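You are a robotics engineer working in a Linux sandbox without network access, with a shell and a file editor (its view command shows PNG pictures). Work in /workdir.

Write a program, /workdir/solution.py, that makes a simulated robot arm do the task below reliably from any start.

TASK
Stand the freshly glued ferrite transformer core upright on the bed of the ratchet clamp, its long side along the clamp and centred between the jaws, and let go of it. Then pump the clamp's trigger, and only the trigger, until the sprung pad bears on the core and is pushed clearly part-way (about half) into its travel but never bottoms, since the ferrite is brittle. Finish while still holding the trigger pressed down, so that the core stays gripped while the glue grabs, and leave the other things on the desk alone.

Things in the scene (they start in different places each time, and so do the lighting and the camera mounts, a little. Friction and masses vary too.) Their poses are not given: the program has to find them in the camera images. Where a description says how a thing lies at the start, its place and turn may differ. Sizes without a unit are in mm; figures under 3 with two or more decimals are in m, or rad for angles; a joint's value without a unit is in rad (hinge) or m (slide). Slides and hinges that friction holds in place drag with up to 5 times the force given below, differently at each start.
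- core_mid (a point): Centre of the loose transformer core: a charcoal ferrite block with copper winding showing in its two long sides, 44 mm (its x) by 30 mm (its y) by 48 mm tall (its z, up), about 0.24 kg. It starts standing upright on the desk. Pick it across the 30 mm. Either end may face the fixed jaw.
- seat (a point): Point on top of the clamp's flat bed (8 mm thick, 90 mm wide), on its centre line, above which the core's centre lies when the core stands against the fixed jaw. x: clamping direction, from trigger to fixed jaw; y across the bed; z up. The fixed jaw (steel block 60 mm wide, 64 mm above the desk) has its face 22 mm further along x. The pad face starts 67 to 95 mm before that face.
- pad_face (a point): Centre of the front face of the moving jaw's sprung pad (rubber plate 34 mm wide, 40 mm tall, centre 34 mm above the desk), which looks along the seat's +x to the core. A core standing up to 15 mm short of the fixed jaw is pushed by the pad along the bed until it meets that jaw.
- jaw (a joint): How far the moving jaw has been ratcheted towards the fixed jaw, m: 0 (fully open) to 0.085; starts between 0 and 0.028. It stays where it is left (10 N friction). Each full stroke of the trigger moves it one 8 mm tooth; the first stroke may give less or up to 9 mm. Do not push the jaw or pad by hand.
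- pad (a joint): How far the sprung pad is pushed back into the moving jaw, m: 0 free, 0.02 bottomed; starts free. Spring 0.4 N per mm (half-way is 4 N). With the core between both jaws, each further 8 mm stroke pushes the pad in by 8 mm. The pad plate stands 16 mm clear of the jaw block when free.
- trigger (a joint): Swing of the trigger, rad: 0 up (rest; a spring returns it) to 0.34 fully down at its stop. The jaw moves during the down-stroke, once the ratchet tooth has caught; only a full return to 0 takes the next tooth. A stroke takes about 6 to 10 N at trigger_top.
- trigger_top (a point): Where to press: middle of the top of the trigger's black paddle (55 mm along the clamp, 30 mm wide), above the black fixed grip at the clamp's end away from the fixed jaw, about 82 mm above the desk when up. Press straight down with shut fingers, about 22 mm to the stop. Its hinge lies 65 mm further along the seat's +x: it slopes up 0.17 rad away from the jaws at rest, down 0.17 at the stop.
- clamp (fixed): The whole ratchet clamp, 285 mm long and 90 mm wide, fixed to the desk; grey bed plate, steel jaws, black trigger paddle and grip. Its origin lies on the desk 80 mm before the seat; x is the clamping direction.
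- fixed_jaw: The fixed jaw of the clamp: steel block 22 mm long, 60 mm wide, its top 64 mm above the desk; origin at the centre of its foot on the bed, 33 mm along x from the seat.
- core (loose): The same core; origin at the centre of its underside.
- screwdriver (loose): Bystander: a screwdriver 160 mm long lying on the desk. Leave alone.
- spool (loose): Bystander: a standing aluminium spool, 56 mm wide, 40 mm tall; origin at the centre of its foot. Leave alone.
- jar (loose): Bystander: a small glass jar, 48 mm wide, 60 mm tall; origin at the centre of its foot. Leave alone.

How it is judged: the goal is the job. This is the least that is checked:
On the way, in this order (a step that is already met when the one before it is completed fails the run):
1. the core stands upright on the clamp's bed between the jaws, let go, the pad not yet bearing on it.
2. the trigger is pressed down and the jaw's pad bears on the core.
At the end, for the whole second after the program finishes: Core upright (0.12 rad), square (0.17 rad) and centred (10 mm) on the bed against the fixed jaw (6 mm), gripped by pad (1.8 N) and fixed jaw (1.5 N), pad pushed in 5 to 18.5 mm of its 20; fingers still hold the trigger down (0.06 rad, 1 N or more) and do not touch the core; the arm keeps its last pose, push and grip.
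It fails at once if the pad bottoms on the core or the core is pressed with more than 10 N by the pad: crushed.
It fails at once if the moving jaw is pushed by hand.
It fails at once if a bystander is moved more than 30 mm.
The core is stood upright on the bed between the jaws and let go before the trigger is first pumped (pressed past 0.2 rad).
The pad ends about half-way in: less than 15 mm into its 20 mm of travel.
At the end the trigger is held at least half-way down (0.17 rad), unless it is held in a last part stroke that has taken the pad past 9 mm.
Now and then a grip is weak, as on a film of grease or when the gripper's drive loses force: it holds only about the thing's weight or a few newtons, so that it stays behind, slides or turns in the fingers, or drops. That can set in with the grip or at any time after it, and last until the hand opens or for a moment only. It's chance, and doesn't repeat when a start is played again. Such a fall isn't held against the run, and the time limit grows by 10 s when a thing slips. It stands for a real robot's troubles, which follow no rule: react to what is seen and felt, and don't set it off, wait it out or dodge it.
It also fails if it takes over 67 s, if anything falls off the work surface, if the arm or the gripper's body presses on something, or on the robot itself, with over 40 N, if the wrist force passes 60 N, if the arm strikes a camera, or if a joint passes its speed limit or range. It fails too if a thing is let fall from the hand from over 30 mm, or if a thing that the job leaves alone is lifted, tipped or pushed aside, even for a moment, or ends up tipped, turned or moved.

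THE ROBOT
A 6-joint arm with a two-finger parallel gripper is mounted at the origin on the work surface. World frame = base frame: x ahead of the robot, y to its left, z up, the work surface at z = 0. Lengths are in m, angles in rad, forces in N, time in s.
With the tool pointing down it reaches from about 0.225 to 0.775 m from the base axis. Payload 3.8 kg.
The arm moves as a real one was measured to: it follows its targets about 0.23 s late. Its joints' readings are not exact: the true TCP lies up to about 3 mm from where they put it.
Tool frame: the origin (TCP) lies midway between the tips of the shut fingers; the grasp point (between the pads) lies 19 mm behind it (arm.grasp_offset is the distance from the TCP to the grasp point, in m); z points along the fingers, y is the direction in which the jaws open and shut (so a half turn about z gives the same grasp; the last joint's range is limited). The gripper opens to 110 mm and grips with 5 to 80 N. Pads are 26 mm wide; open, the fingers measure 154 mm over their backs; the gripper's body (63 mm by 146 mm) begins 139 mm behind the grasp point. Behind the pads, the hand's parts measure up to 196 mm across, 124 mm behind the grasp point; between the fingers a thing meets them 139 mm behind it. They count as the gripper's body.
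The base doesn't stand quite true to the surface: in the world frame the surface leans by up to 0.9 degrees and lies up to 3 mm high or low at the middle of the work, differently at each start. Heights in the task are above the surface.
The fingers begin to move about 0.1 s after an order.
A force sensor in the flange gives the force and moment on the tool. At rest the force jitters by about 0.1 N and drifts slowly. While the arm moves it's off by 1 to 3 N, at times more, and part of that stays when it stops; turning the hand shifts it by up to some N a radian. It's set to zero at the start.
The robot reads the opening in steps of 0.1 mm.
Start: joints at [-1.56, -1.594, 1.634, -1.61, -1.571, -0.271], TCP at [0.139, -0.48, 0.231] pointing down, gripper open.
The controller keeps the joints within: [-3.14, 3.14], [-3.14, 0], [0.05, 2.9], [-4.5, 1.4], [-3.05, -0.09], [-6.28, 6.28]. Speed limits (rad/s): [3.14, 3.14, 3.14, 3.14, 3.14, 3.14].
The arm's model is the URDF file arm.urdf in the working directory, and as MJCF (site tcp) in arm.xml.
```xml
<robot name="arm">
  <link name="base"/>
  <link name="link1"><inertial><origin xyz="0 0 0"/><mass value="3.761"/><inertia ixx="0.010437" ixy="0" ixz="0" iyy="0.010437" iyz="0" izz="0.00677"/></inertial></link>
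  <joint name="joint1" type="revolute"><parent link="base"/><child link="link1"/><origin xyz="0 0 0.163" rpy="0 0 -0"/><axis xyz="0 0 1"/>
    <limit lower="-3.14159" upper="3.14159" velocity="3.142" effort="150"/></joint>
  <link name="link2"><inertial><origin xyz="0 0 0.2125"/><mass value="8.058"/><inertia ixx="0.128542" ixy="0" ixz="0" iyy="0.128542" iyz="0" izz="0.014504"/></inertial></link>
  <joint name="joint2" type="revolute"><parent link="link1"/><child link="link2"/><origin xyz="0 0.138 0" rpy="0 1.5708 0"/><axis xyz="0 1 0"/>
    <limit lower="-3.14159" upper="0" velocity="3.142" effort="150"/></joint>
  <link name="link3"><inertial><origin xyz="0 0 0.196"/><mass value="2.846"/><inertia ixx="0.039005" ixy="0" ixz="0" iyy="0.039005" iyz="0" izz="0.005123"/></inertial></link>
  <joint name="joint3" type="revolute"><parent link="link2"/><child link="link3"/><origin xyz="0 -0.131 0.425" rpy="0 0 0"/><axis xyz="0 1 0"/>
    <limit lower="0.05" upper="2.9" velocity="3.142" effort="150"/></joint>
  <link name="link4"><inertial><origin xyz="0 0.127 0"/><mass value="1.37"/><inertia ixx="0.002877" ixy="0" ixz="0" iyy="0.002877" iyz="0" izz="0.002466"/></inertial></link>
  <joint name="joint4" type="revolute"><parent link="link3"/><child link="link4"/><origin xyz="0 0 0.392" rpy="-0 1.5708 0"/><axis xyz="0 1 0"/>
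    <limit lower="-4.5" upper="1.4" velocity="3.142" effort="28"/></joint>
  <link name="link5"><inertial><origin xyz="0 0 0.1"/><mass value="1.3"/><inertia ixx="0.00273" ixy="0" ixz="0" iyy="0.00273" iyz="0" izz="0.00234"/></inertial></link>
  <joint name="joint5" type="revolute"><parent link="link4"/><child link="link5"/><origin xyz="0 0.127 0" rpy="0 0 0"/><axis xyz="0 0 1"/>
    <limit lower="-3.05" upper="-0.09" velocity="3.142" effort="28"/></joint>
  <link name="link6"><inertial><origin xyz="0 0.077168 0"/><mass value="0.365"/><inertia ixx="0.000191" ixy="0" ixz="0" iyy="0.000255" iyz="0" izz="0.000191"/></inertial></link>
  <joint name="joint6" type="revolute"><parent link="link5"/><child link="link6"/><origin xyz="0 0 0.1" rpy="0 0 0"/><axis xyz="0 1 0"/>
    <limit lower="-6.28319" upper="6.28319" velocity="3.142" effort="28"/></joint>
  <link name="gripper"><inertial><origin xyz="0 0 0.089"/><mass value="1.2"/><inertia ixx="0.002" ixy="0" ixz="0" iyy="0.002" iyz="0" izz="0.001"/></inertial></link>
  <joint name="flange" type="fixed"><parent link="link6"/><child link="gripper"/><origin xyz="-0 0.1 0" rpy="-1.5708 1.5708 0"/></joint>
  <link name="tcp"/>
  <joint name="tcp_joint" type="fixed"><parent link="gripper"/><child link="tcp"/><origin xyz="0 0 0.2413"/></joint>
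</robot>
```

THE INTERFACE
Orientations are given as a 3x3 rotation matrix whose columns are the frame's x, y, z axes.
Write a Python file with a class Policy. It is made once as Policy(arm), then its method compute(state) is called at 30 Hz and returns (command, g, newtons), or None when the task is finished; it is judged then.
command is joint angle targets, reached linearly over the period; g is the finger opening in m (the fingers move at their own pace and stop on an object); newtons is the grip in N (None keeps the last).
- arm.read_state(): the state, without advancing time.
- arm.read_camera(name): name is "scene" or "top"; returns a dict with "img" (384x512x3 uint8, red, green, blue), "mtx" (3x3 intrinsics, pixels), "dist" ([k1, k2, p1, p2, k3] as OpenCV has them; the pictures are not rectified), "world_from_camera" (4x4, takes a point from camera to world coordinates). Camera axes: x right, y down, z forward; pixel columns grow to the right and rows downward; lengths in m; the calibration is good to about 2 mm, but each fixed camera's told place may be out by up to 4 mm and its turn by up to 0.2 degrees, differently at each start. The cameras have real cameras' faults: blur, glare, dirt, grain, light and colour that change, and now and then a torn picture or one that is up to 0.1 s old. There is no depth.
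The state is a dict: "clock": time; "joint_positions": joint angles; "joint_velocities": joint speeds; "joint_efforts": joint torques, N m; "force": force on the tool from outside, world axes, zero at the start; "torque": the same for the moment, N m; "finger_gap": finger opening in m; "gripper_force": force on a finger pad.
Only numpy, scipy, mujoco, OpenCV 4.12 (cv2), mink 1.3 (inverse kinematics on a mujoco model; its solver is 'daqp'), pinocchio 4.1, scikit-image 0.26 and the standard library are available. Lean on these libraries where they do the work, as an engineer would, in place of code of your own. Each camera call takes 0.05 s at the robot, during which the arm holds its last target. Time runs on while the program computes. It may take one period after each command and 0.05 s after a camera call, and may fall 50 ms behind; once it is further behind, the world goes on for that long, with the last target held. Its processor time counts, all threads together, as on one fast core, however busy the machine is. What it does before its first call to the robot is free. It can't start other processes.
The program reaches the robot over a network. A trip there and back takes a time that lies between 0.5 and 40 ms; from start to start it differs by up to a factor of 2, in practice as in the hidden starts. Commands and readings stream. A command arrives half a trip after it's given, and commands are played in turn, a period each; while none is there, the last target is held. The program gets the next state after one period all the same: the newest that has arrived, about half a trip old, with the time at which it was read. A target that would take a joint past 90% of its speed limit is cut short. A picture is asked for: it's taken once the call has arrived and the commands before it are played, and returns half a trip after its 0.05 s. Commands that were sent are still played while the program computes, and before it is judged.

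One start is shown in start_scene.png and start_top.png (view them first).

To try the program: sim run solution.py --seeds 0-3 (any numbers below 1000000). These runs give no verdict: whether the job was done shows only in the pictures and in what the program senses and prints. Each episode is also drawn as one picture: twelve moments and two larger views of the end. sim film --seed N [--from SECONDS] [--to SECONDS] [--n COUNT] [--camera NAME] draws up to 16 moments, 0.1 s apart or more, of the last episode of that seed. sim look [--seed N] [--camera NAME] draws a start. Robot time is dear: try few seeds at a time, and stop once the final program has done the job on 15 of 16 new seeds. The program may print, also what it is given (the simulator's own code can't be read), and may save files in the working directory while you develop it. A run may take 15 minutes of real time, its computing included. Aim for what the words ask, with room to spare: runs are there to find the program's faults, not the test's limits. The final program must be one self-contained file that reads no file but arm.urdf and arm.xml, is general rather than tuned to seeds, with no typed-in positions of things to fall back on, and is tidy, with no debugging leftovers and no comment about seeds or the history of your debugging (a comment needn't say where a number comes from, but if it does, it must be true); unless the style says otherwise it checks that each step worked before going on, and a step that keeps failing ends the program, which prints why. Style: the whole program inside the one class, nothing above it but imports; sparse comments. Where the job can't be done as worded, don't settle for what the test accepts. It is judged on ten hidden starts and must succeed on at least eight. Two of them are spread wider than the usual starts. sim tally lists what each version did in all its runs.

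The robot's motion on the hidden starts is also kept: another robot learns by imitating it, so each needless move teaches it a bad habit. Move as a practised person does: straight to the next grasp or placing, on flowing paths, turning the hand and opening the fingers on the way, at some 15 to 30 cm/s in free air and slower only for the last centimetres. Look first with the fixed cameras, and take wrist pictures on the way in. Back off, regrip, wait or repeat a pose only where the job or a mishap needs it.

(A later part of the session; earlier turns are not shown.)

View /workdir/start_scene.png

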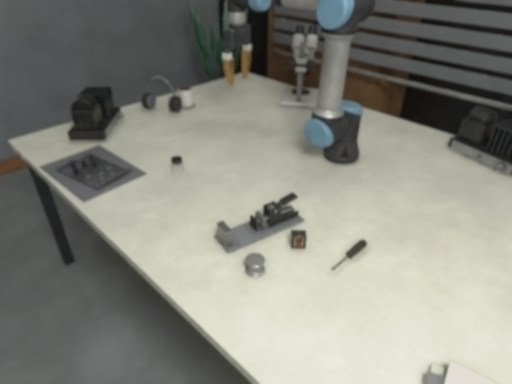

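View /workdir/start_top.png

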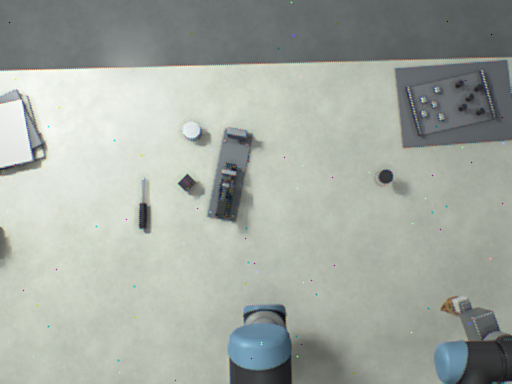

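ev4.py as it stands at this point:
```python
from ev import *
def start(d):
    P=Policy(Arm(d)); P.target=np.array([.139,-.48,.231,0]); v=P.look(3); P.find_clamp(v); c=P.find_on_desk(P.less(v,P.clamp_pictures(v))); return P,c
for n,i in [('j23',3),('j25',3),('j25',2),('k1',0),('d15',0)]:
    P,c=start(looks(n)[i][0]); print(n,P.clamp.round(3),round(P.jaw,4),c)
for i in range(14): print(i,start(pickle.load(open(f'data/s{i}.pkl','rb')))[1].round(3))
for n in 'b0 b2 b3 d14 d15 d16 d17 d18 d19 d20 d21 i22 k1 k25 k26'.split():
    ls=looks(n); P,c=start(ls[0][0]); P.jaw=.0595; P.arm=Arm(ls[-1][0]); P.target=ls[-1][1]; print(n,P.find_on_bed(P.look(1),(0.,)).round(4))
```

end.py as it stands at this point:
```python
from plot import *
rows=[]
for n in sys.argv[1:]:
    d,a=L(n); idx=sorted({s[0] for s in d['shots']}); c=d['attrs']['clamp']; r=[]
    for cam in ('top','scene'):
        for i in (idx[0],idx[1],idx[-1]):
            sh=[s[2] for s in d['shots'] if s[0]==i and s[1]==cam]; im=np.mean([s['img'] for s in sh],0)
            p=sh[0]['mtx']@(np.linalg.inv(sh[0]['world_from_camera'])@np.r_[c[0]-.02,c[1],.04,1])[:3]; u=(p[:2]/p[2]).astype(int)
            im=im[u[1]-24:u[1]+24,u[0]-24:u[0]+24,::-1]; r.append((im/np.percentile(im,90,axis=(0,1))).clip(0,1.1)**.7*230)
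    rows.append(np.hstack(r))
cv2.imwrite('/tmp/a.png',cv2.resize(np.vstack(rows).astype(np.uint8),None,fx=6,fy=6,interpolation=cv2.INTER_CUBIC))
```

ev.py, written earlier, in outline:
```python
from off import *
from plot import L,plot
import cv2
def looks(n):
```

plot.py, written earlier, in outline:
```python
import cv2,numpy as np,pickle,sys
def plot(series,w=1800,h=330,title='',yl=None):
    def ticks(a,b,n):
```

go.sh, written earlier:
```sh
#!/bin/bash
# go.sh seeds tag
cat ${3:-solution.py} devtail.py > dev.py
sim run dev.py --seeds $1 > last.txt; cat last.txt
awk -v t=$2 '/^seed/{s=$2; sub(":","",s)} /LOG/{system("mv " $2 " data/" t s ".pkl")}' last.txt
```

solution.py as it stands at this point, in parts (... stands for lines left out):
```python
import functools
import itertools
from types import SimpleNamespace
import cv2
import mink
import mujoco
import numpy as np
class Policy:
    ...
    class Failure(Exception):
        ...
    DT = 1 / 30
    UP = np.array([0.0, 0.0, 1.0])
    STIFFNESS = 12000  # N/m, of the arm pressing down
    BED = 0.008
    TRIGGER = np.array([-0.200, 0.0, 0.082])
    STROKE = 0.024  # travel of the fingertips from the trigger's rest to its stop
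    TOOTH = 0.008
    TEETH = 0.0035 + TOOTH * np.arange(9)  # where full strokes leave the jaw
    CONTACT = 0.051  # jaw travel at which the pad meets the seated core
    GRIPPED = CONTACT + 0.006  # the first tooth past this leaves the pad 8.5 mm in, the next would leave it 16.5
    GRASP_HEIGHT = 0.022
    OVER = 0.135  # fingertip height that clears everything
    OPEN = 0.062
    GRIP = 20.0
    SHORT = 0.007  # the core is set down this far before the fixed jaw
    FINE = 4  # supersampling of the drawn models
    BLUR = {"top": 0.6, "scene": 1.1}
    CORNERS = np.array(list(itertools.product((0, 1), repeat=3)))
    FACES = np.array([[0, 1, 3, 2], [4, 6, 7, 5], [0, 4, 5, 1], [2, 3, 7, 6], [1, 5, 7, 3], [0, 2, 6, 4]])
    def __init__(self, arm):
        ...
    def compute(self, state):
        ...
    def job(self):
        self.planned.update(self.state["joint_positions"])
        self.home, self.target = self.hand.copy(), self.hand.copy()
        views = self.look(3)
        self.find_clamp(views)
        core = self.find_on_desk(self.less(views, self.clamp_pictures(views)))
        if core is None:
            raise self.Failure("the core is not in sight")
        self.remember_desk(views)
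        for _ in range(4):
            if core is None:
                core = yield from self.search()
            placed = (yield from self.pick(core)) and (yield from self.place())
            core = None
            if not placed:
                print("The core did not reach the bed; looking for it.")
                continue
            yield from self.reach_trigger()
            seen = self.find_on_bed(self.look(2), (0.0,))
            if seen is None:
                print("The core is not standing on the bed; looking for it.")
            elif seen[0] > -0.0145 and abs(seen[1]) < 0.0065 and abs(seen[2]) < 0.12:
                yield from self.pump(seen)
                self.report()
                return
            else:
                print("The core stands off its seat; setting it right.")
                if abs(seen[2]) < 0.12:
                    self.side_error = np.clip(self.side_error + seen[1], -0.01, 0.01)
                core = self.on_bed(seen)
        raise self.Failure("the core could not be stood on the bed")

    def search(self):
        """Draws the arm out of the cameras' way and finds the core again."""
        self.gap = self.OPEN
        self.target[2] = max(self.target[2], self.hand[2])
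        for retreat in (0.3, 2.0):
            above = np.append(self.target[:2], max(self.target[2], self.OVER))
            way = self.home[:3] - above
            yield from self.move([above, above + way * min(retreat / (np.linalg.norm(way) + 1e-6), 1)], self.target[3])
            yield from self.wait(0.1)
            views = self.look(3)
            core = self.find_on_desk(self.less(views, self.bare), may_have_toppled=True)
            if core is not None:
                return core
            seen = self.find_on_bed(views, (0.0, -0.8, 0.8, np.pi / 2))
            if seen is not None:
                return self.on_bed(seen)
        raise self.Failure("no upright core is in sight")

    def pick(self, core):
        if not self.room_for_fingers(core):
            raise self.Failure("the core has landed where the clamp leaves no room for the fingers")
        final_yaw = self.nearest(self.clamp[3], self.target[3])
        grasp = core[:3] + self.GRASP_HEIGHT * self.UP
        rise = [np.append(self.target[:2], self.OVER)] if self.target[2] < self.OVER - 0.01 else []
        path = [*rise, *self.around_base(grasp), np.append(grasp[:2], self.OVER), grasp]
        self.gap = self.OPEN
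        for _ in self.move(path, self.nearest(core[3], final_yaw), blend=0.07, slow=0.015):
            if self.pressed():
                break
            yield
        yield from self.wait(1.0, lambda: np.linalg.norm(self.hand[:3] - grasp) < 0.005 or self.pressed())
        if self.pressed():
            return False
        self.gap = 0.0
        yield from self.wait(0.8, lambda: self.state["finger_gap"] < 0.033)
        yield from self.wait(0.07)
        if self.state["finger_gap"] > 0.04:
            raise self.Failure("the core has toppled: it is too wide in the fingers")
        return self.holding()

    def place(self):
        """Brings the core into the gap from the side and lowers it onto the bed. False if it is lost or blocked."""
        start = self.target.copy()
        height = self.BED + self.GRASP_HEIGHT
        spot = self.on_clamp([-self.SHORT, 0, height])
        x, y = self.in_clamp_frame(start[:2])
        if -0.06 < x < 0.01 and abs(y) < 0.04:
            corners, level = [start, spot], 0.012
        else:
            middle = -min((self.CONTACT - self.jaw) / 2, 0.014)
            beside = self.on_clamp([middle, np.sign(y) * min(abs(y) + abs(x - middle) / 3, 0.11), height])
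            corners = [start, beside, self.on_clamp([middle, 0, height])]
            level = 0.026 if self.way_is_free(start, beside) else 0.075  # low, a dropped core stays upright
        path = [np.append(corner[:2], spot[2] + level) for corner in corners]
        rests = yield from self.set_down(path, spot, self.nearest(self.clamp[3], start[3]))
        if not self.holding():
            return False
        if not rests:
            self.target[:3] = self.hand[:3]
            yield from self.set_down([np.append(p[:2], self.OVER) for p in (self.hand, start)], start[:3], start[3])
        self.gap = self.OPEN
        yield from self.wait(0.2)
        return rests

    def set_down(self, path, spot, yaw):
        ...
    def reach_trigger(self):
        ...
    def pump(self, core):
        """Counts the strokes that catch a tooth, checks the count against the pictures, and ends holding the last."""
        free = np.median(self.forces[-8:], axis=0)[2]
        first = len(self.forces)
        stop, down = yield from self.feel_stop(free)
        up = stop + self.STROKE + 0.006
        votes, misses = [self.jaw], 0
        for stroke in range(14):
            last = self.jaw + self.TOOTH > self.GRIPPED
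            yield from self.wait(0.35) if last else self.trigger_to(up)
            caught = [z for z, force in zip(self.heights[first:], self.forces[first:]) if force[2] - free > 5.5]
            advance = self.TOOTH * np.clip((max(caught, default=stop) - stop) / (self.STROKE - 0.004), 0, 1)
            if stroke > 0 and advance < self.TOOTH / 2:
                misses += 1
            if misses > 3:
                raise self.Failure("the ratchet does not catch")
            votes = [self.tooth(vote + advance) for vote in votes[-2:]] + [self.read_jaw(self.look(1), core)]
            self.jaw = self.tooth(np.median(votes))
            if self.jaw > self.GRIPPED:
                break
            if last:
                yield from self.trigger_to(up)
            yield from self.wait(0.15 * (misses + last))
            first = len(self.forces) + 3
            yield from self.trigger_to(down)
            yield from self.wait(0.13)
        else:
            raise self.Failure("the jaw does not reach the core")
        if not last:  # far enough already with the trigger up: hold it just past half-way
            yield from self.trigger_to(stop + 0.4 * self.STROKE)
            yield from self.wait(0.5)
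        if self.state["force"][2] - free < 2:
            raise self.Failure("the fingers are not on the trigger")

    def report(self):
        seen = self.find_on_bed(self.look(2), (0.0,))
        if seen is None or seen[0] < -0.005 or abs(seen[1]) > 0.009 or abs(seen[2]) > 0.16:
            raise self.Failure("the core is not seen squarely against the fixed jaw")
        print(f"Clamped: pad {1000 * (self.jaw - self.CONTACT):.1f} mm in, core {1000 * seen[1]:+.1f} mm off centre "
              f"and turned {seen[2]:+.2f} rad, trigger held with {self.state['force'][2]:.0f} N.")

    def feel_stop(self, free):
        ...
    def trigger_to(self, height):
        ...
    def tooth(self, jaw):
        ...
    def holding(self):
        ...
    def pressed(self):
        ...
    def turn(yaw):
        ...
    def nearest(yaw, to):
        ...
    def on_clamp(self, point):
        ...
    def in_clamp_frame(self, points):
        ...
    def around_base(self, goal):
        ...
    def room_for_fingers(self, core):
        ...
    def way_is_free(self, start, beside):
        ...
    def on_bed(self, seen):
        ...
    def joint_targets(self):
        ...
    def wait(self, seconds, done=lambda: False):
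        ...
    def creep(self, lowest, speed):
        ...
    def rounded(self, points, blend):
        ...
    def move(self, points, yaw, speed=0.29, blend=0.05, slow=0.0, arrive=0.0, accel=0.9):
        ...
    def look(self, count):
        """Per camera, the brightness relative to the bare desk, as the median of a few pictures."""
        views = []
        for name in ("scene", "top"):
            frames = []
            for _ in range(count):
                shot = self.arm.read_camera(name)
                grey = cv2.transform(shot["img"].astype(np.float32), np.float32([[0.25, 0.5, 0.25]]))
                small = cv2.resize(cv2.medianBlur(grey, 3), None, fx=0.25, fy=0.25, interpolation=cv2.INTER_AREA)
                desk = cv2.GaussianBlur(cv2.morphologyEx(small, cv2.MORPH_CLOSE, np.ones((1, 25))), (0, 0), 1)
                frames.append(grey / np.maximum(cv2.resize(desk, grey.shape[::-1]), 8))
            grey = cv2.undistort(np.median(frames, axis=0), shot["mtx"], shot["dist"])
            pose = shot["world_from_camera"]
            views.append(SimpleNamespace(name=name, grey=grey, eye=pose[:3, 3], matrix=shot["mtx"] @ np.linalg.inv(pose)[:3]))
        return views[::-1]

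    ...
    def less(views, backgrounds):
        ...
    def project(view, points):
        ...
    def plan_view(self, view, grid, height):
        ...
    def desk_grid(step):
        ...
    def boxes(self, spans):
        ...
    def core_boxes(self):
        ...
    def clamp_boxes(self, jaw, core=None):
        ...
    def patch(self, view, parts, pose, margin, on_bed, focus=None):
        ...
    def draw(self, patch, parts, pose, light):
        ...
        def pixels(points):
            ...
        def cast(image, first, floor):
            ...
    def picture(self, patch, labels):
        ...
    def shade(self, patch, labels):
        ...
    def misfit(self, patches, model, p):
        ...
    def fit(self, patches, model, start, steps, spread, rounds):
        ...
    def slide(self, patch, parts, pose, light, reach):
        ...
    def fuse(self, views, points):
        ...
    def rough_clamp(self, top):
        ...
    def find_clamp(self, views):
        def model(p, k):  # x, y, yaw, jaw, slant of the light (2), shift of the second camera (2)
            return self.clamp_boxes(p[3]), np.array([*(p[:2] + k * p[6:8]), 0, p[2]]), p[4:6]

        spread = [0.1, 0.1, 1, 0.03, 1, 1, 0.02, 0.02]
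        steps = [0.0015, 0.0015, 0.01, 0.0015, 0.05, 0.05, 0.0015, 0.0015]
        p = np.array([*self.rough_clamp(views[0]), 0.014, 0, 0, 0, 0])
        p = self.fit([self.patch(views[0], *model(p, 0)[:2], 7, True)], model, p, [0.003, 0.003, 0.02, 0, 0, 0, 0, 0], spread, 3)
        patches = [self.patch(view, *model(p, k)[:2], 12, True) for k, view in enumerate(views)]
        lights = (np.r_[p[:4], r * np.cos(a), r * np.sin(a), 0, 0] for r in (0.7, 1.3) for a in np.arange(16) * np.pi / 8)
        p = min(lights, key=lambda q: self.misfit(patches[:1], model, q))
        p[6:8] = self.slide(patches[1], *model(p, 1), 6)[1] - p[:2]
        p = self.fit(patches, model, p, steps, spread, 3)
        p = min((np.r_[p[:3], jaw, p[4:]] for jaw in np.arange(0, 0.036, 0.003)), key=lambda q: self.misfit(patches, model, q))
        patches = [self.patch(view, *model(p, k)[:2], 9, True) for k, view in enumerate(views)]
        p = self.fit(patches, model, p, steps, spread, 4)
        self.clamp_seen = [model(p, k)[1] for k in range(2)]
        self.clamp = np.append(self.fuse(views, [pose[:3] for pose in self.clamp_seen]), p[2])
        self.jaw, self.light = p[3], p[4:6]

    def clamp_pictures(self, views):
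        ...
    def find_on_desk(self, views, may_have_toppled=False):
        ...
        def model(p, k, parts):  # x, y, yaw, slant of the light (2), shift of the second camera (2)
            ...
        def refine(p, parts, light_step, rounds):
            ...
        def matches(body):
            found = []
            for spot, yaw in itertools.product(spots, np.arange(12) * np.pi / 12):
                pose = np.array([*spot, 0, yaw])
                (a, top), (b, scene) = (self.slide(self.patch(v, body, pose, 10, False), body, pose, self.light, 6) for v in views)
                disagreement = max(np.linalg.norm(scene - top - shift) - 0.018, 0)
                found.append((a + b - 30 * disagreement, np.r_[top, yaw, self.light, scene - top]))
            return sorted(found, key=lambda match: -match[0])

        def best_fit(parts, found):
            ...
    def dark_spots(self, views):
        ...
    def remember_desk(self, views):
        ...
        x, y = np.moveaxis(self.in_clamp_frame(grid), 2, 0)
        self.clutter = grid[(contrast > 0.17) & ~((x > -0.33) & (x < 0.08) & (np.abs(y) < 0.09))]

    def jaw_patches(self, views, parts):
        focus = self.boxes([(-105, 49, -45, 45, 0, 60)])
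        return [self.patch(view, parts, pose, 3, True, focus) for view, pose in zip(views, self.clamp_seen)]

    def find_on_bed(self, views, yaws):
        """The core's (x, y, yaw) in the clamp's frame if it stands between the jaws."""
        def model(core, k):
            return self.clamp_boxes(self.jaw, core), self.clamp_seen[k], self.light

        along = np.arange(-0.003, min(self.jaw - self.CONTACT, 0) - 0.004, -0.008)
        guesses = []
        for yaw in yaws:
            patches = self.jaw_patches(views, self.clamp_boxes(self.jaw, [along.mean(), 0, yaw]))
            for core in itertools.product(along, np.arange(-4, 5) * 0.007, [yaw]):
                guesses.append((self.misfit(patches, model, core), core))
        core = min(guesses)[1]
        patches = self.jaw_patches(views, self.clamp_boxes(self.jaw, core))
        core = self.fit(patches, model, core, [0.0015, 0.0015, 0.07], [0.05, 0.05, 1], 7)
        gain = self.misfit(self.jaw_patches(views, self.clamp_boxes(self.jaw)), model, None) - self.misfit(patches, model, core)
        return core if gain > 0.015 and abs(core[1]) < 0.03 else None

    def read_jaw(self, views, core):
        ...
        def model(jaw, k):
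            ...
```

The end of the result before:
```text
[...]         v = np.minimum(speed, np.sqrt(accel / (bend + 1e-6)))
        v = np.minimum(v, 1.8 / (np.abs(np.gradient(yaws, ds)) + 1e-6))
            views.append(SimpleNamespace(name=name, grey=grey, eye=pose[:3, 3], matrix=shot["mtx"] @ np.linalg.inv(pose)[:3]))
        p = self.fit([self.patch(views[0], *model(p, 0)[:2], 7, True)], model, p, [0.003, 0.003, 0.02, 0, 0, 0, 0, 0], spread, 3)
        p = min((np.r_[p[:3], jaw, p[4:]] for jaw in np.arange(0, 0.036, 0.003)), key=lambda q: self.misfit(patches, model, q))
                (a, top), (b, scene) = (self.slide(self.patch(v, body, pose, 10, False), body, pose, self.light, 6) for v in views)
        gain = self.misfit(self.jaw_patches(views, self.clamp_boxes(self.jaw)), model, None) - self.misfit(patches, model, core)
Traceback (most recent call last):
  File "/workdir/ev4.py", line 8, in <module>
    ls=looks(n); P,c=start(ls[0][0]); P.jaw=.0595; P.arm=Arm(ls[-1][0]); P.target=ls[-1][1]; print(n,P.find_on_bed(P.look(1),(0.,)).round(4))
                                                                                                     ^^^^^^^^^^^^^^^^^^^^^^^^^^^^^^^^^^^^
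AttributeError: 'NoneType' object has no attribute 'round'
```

```bash
cd /workdir; python3 - <<'E'
s=open('solution.py').read()
def rep(a,b,n=1):
    global s
    assert s.count(a)==n,(a,s.count(a)); s=s.replace(a,b)
rep("self.find_on_bed(self.look(2), (0.0,))","self.find_on_bed(self.look(2))",2)
rep("self.find_on_bed(views, (0.0, -0.8, 0.8, np.pi / 2))","self.find_on_bed(views, yaws=(0.0, -0.8, 0.8, np.pi / 2), least_gain=0.02)")
rep("def find_on_bed(self, views, yaws):","def find_on_bed(self, views, yaws=(0.0,), least_gain=-0.005):")
rep("if it stands between the jaws.","if the pictures fit better with it between the jaws than without.")
rep("""        gain = self.misfit(self.jaw_patches(views, self.clamp_boxes(self.jaw)), model, None) - self.misfit(patches, model, core)
        return core if gain > 0.015 and""","""        empty = self.misfit(self.jaw_patches(views, self.clamp_boxes(self.jaw)), model, None)
        return core if empty - self.misfit(patches, model, core) > least_gain and""")
rep("abs(seen[2]) < 0.12","abs(seen[2]) < 0.16",2)
rep("  # low, a dropped core stays upright","  # a low drop seldom topples the core".replace("seldom topples","is less apt to topple"))
rep("""        if self.state["finger_gap"] > 0.04:
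            raise self.Failure("the core has toppled: it is too wide in the fingers")
""","")
rep("for retreat in (0.3, 2.0):","for retreat in (0.3, np.inf):")
rep("votes[-2:]","votes[-4:]")
rep("""            views.append(SimpleNamespace(name=name, grey=grey, eye=pose[:3, 3], matrix=shot["mtx"] @ np.linalg.inv(pose)[:3]))""",
"""            matrix = shot["mtx"] @ np.linalg.inv(pose)[:3]
            views.append(SimpleNamespace(name=name, grey=grey, eye=pose[:3, 3], matrix=matrix))""")
rep("""        p = self.fit([self.patch(views[0], *model(p, 0)[:2], 7, True)], model, p, [0.003""","""        patches = [self.patch(views[0], *model(p, 0)[:2], 7, True)]
        p = self.fit(patches, model, p, [0.003""")
rep("""        p = min((np.r_[p[:3], jaw, p[4:]] for jaw in np.arange(0, 0.036, 0.003)), key""","""        jaws = (np.r_[p[:3], jaw, p[4:]] for jaw in np.arange(0, 0.036, 0.003))
        p = min(jaws, key""")
rep("""                (a, top), (b, scene) = (self.slide(self.patch(v, body, pose, 10, False), body, pose, self.light, 6) for v in views)""",
"""                patches = [self.patch(view, body, pose, 10, False) for view in views]
                (a, top), (b, scene) = (self.slide(patch, body, pose, self.light, 6) for patch in patches)""")
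open('solution.py','w').write(s)
E
export OMP_NUM_THREADS=1 OPENBLAS_NUM_THREADS=1; python3 ev4.py | tail -4; unset OMP_NUM_THREADS OPENBLAS_NUM_THREADS; sim run solution.py --seeds 100-107 | grep -v "printed"
```

```text
i22 [-0.0002  0.0011 -0.0622]
k1 [-0.0009  0.0017 -0.0513]
k25 [-0.0028  0.0022 -0.0087]
k26 [-0.0021  0.0001 -0.051 ]
seed 100: ran (23.1 s, 0.5 s of it while the program computed)
  peaks (forces smoothed over 0.04 s; joint_speed as a share of its limit): {'wrist_N': 22.39, 'joint_speed': 0.61}
    The core stands off its seat; setting it right.
    Clamped: pad 8.5 mm in, core -0.1 mm off centre and turned -0.02 rad, trigger held with 17 N.
seed 101: ran (21.12 s, 0.35 s of it while the program computed)
  peaks (forces smoothed over 0.04 s; joint_speed as a share of its limit): {'wrist_N': 25.81, 'joint_speed': 0.32}
    Clamped: pad 8.5 mm in, core -4.6 mm off centre and turned +0.02 rad, trigger held with 17 N.
seed 102: ran (18.47 s, 0.43 s of it while the program computed)
  peaks (forces smoothed over 0.04 s; joint_speed as a share of its limit): {'wrist_N': 26.1, 'joint_speed': 0.31}
    Clamped: pad 8.5 mm in, core +3.3 mm off centre and turned -0.02 rad, trigger held with 15 N.
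seed 103: ran (20.33 s, 0.53 s of it while the program computed)
  peaks (forces smoothed over 0.04 s; joint_speed as a share of its limit): {'wrist_N': 25.54, 'joint_speed': 0.6}
    Stopped: the core is not seen squarely against the fixed jaw
seed 104: ran (20.39 s, 0.53 s of it while the program computed)
  peaks (forces smoothed over 0.04 s; joint_speed as a share of its limit): {'wrist_N': 26.46, 'joint_speed': 0.32}
    Clamped: pad 8.5 mm in, core -0.9 mm off centre and turned -0.01 rad, trigger held with 17 N.
seed 105: ran (18.02 s, 0.4 s of it while the program computed)
  peaks (forces smoothed over 0.04 s; joint_speed as a share of its limit): {'wrist_N': 24.23, 'joint_speed': 0.28}
    Clamped: pad 8.5 mm in, core +1.5 mm off centre and turned -0.03 rad, trigger held with 15 N.
seed 106: ran (23.1 s, 0.46 s of it while the program computed)
  peaks (forces smoothed over 0.04 s; joint_speed as a share of its limit): {'wrist_N': 24.22, 'joint_speed': 0.44}
    Clamped: pad 8.5 mm in, core -2.9 mm off centre and turned -0.05 rad, trigger held with 14 N.
seed 107: ran (25.8 s, 0.73 s of it while the program computed)
  peaks (forces smoothed over 0.04 s; joint_speed as a share of its limit): {'wrist_N': 24.01, 'joint_speed': 0.53}
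    The core stands off its seat; setting it right.
    Clamped: pad 8.5 mm in, core -2.1 mm off centre and turned -0.02 rad, trigger held with 14 N.
seed 100 drawn, picture: /workdir/pics/film_50_100.png
seed 101 drawn, picture: /workdir/pics/film_50_101.png
seed 102 drawn, picture: /workdir/pics/film_50_102.png
seed 103 drawn, picture: /workdir/pics/film_50_103.png
seed 104 drawn, picture: /workdir/pics/film_50_104.png
seed 105 drawn, picture: /workdir/pics/film_50_105.png
seed 106 drawn, picture: /workdir/pics/film_50_106.png
seed 107 drawn, picture: /workdir/pics/film_50_107.png
8 run
```

```bash
cd /workdir; cat > spy.py <<'E'

class Policy(Policy):
    def find_on_bed(self, *a, **k):
        r = super().find_on_bed(*a, **k); print('bed', None if r is None else r.round(4), self.clamp.round(3), (self.clamp_seen[1]-self.clamp_seen[0]).round(4)); return r
E
cat solution.py spy.py > /tmp/spy.py; ./go.sh 100,103,107 m /tmp/spy.py | grep -v "LOG\|printed\|drawn"; python3 end.py m100 m103 m107
```

View /tmp/a.png

View /workdir/pics/film_50_103.png

```text
seed 100: ran (22.15 s, 0.42 s of it while the program computed)
  peaks (forces smoothed over 0.04 s; joint_speed as a share of its limit): {'wrist_N': 25.71, 'joint_speed': 0.61}
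    bed [-0.0155 -0.0054  0.0176] [ 0.653 -0.025 -0.001 -0.363] [0.0036 0.0077 0.     0.    ]
    The core stands off its seat; setting it right.
    bed [-0.0052  0.      0.0422] [ 0.653 -0.025 -0.001 -0.363] [0.0036 0.0077 0.     0.    ]
    bed [0.0011 0.0004 0.0087] [ 0.653 -0.025 -0.001 -0.363] [0.0036 0.0077 0.     0.    ]
    Clamped: pad 8.5 mm in, core +0.4 mm off centre and turned +0.01 rad, trigger held with 16 N.
seed 103: ran (20.17 s, 0.37 s of it while the program computed)
  peaks (forces smoothed over 0.04 s; joint_speed as a share of its limit): {'wrist_N': 26.02, 'joint_speed': 0.6}
    bed [-0.0065 -0.     -0.1023] [ 0.583 -0.139 -0.     0.296] [0.0043 0.0002 0.     0.    ]
    bed [-0.0038 -0.0008 -0.2434] [ 0.583 -0.139 -0.     0.296] [0.0043 0.0002 0.     0.    ]
    Stopped: the core is not seen squarely against the fixed jaw
seed 107: ran (25.49 s, 0.42 s of it while the program computed)
  peaks (forces smoothed over 0.04 s; joint_speed as a share of its limit): {'wrist_N': 24.02, 'joint_speed': 0.53}
    bed [-0.0145 -0.0049 -0.0425] [ 0.566 -0.201 -0.     0.198] [0.003  0.0037 0.     0.    ]
    The core stands off its seat; setting it right.
    bed [-0.0072 -0.0006 -0.0022] [ 0.566 -0.201 -0.     0.198] [0.003  0.0037 0.     0.    ]
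    bed [-0.0044 -0.002  -0.0147] [ 0.566 -0.201 -0.     0.198] [0.003  0.0037 0.     0.    ]
    Clamped: pad 8.5 mm in, core -2.0 mm off centre and turned -0.01 rad, trigger held with 14 N.
3 run
```

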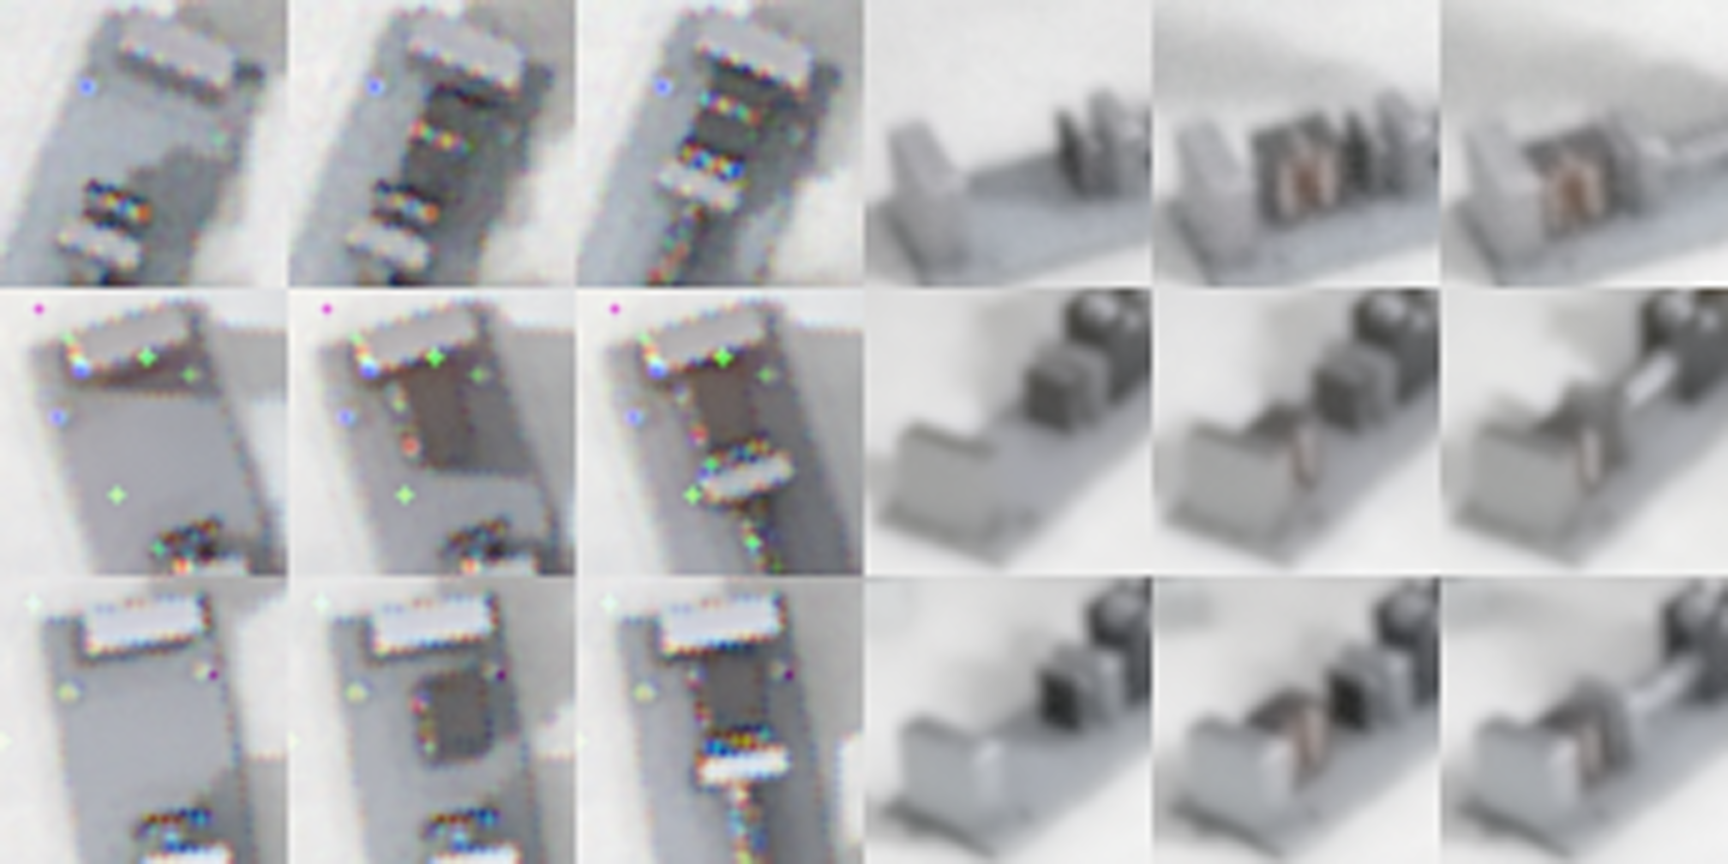

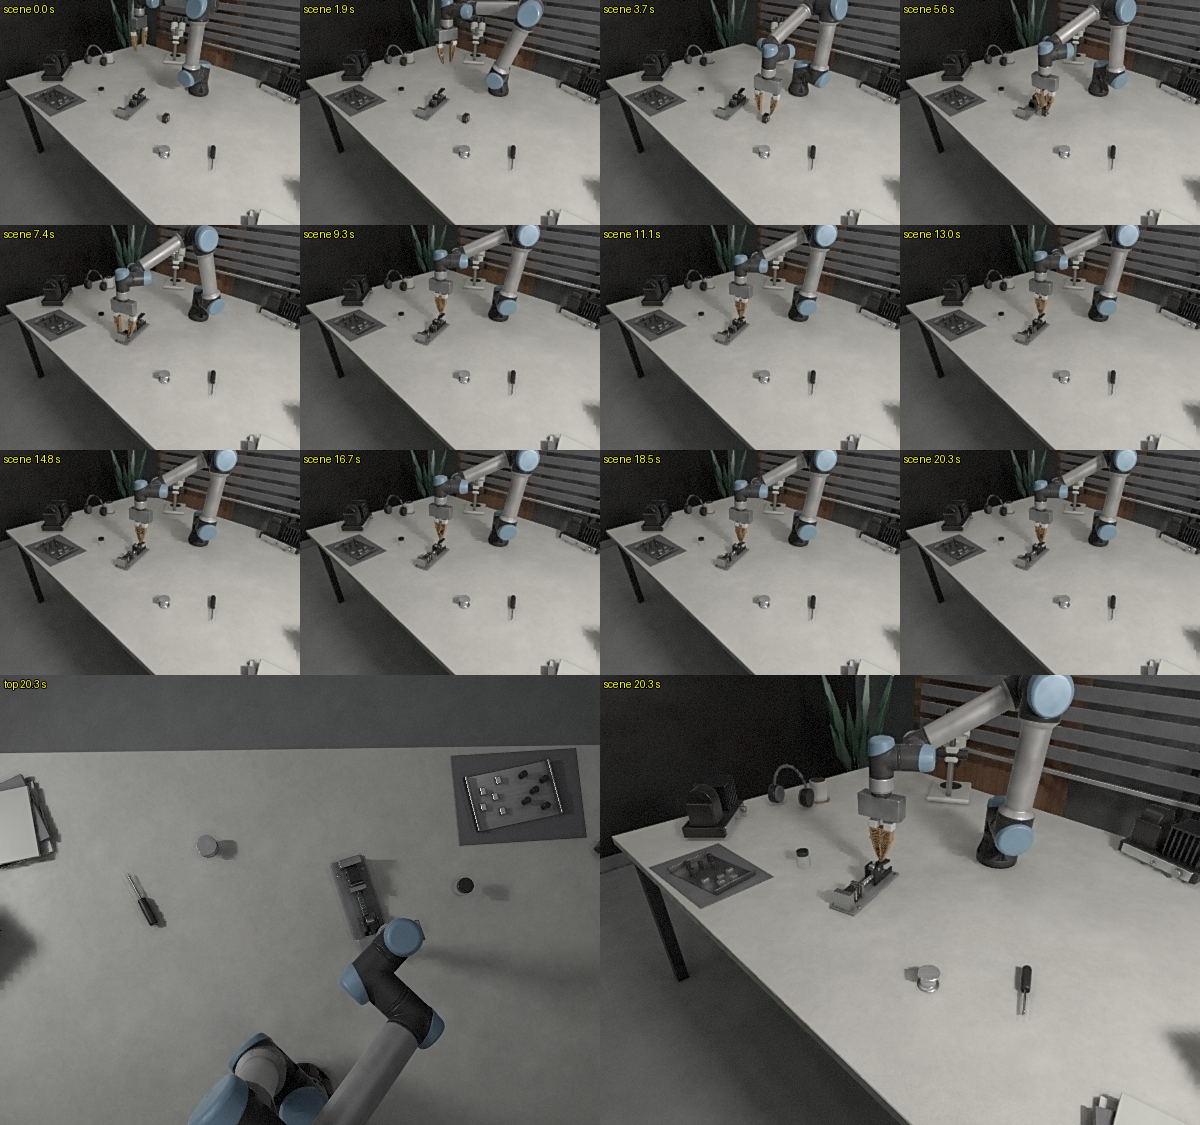

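```bash
cd /workdir; cat > ov2.py <<'E'
from ev import *
def start(d):
    P=Policy(Arm(d)); P.target=np.array([.139,-.48,.231,0]); v=P.look(3); P.find_clamp(v); return P,v
rows=[]
for n in ('m103','d14'):
    ls=looks(n); P,vs=start(ls[0][0]); tiles=[]
    for k,cam in enumerate(('top','scene')):
      for sel,x in ((ls[1:4],-.006),(ls[-1:],0)):
        img=np.mean([x_['img'] for l in sel for x_ in l[0][cam]],0); v=vs[k]; s=P.clamp_seen[k]; z=14; r=16
        B=np.vstack([P.clamp_boxes(0)[[1]],P.core_boxes()[:1]+[x,0,.008]])@P.turn(s[3]).T+s[:3]
        u=P.project(v,s[:3]+[0,0,.04]).astype(int)
        t=cv2.resize((img[u[1]-r:u[1]+r,u[0]-r:u[0]+r,::-1]/np.percentile(img,90)*330-40).clip(0,255).astype(np.uint8),None,fx=z,fy=z,interpolation=cv2.INTER_CUBIC)
        for b in B: cv2.polylines(t,[((P.project(v,b[P.FACES[4]])-u+r+.5)*z).astype(np.int32)],True,(0,0,255))
        tiles.append(t)
    rows.append(np.hstack(tiles))
cv2.imwrite('/tmp/a.png',np.vstack(rows))
E
python3 ov2.py
cat > exc.py <<'E'
from plot import *
for n in sys.argv[1:]:
    d,a=L(n); idx=sorted({s[0] for s in d['shots']}); o=[]
    for i,j in list(zip(idx,idx[1:]))[-5:]:
        b=a[i:j+1]; k=b[:,7].argmin(); lo=a[-1,7]; z0=np.median(b[:5,11]); b=b[:k]; m=(b[:,7]>lo+.002)&(b[:,7]<lo+.009); o.append(round(np.median(b[m,11])-z0,1) if m.any() else None)
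    print(n,o)
E
python3 exc.py m100 m103 m107 d14 d15 d16 d17 k1 | sed 's/np.float64//g'
```

View /tmp/a.png

```text
m100 [(0.2), (8.4), (8.9), (8.8), (10.0)]
m103 [(10.2), (10.3), (10.2), (9.8), (11.2)]
m107 [(8.8), (8.5), (8.7), (8.7), (9.6)]
d14 [(9.1), (9.6), (9.3), (9.5), (11.1)]
d15 [(7.7), (8.4), (8.3), (8.0), (9.8)]
d16 [(3.9), (7.9), (8.6), (9.0), (10.4)]
d17 [(9.1), (8.7), (8.8), (8.9), (9.9)]
k1 [(9.0), (9.2), (9.1), (9.2), (10.8)]
```

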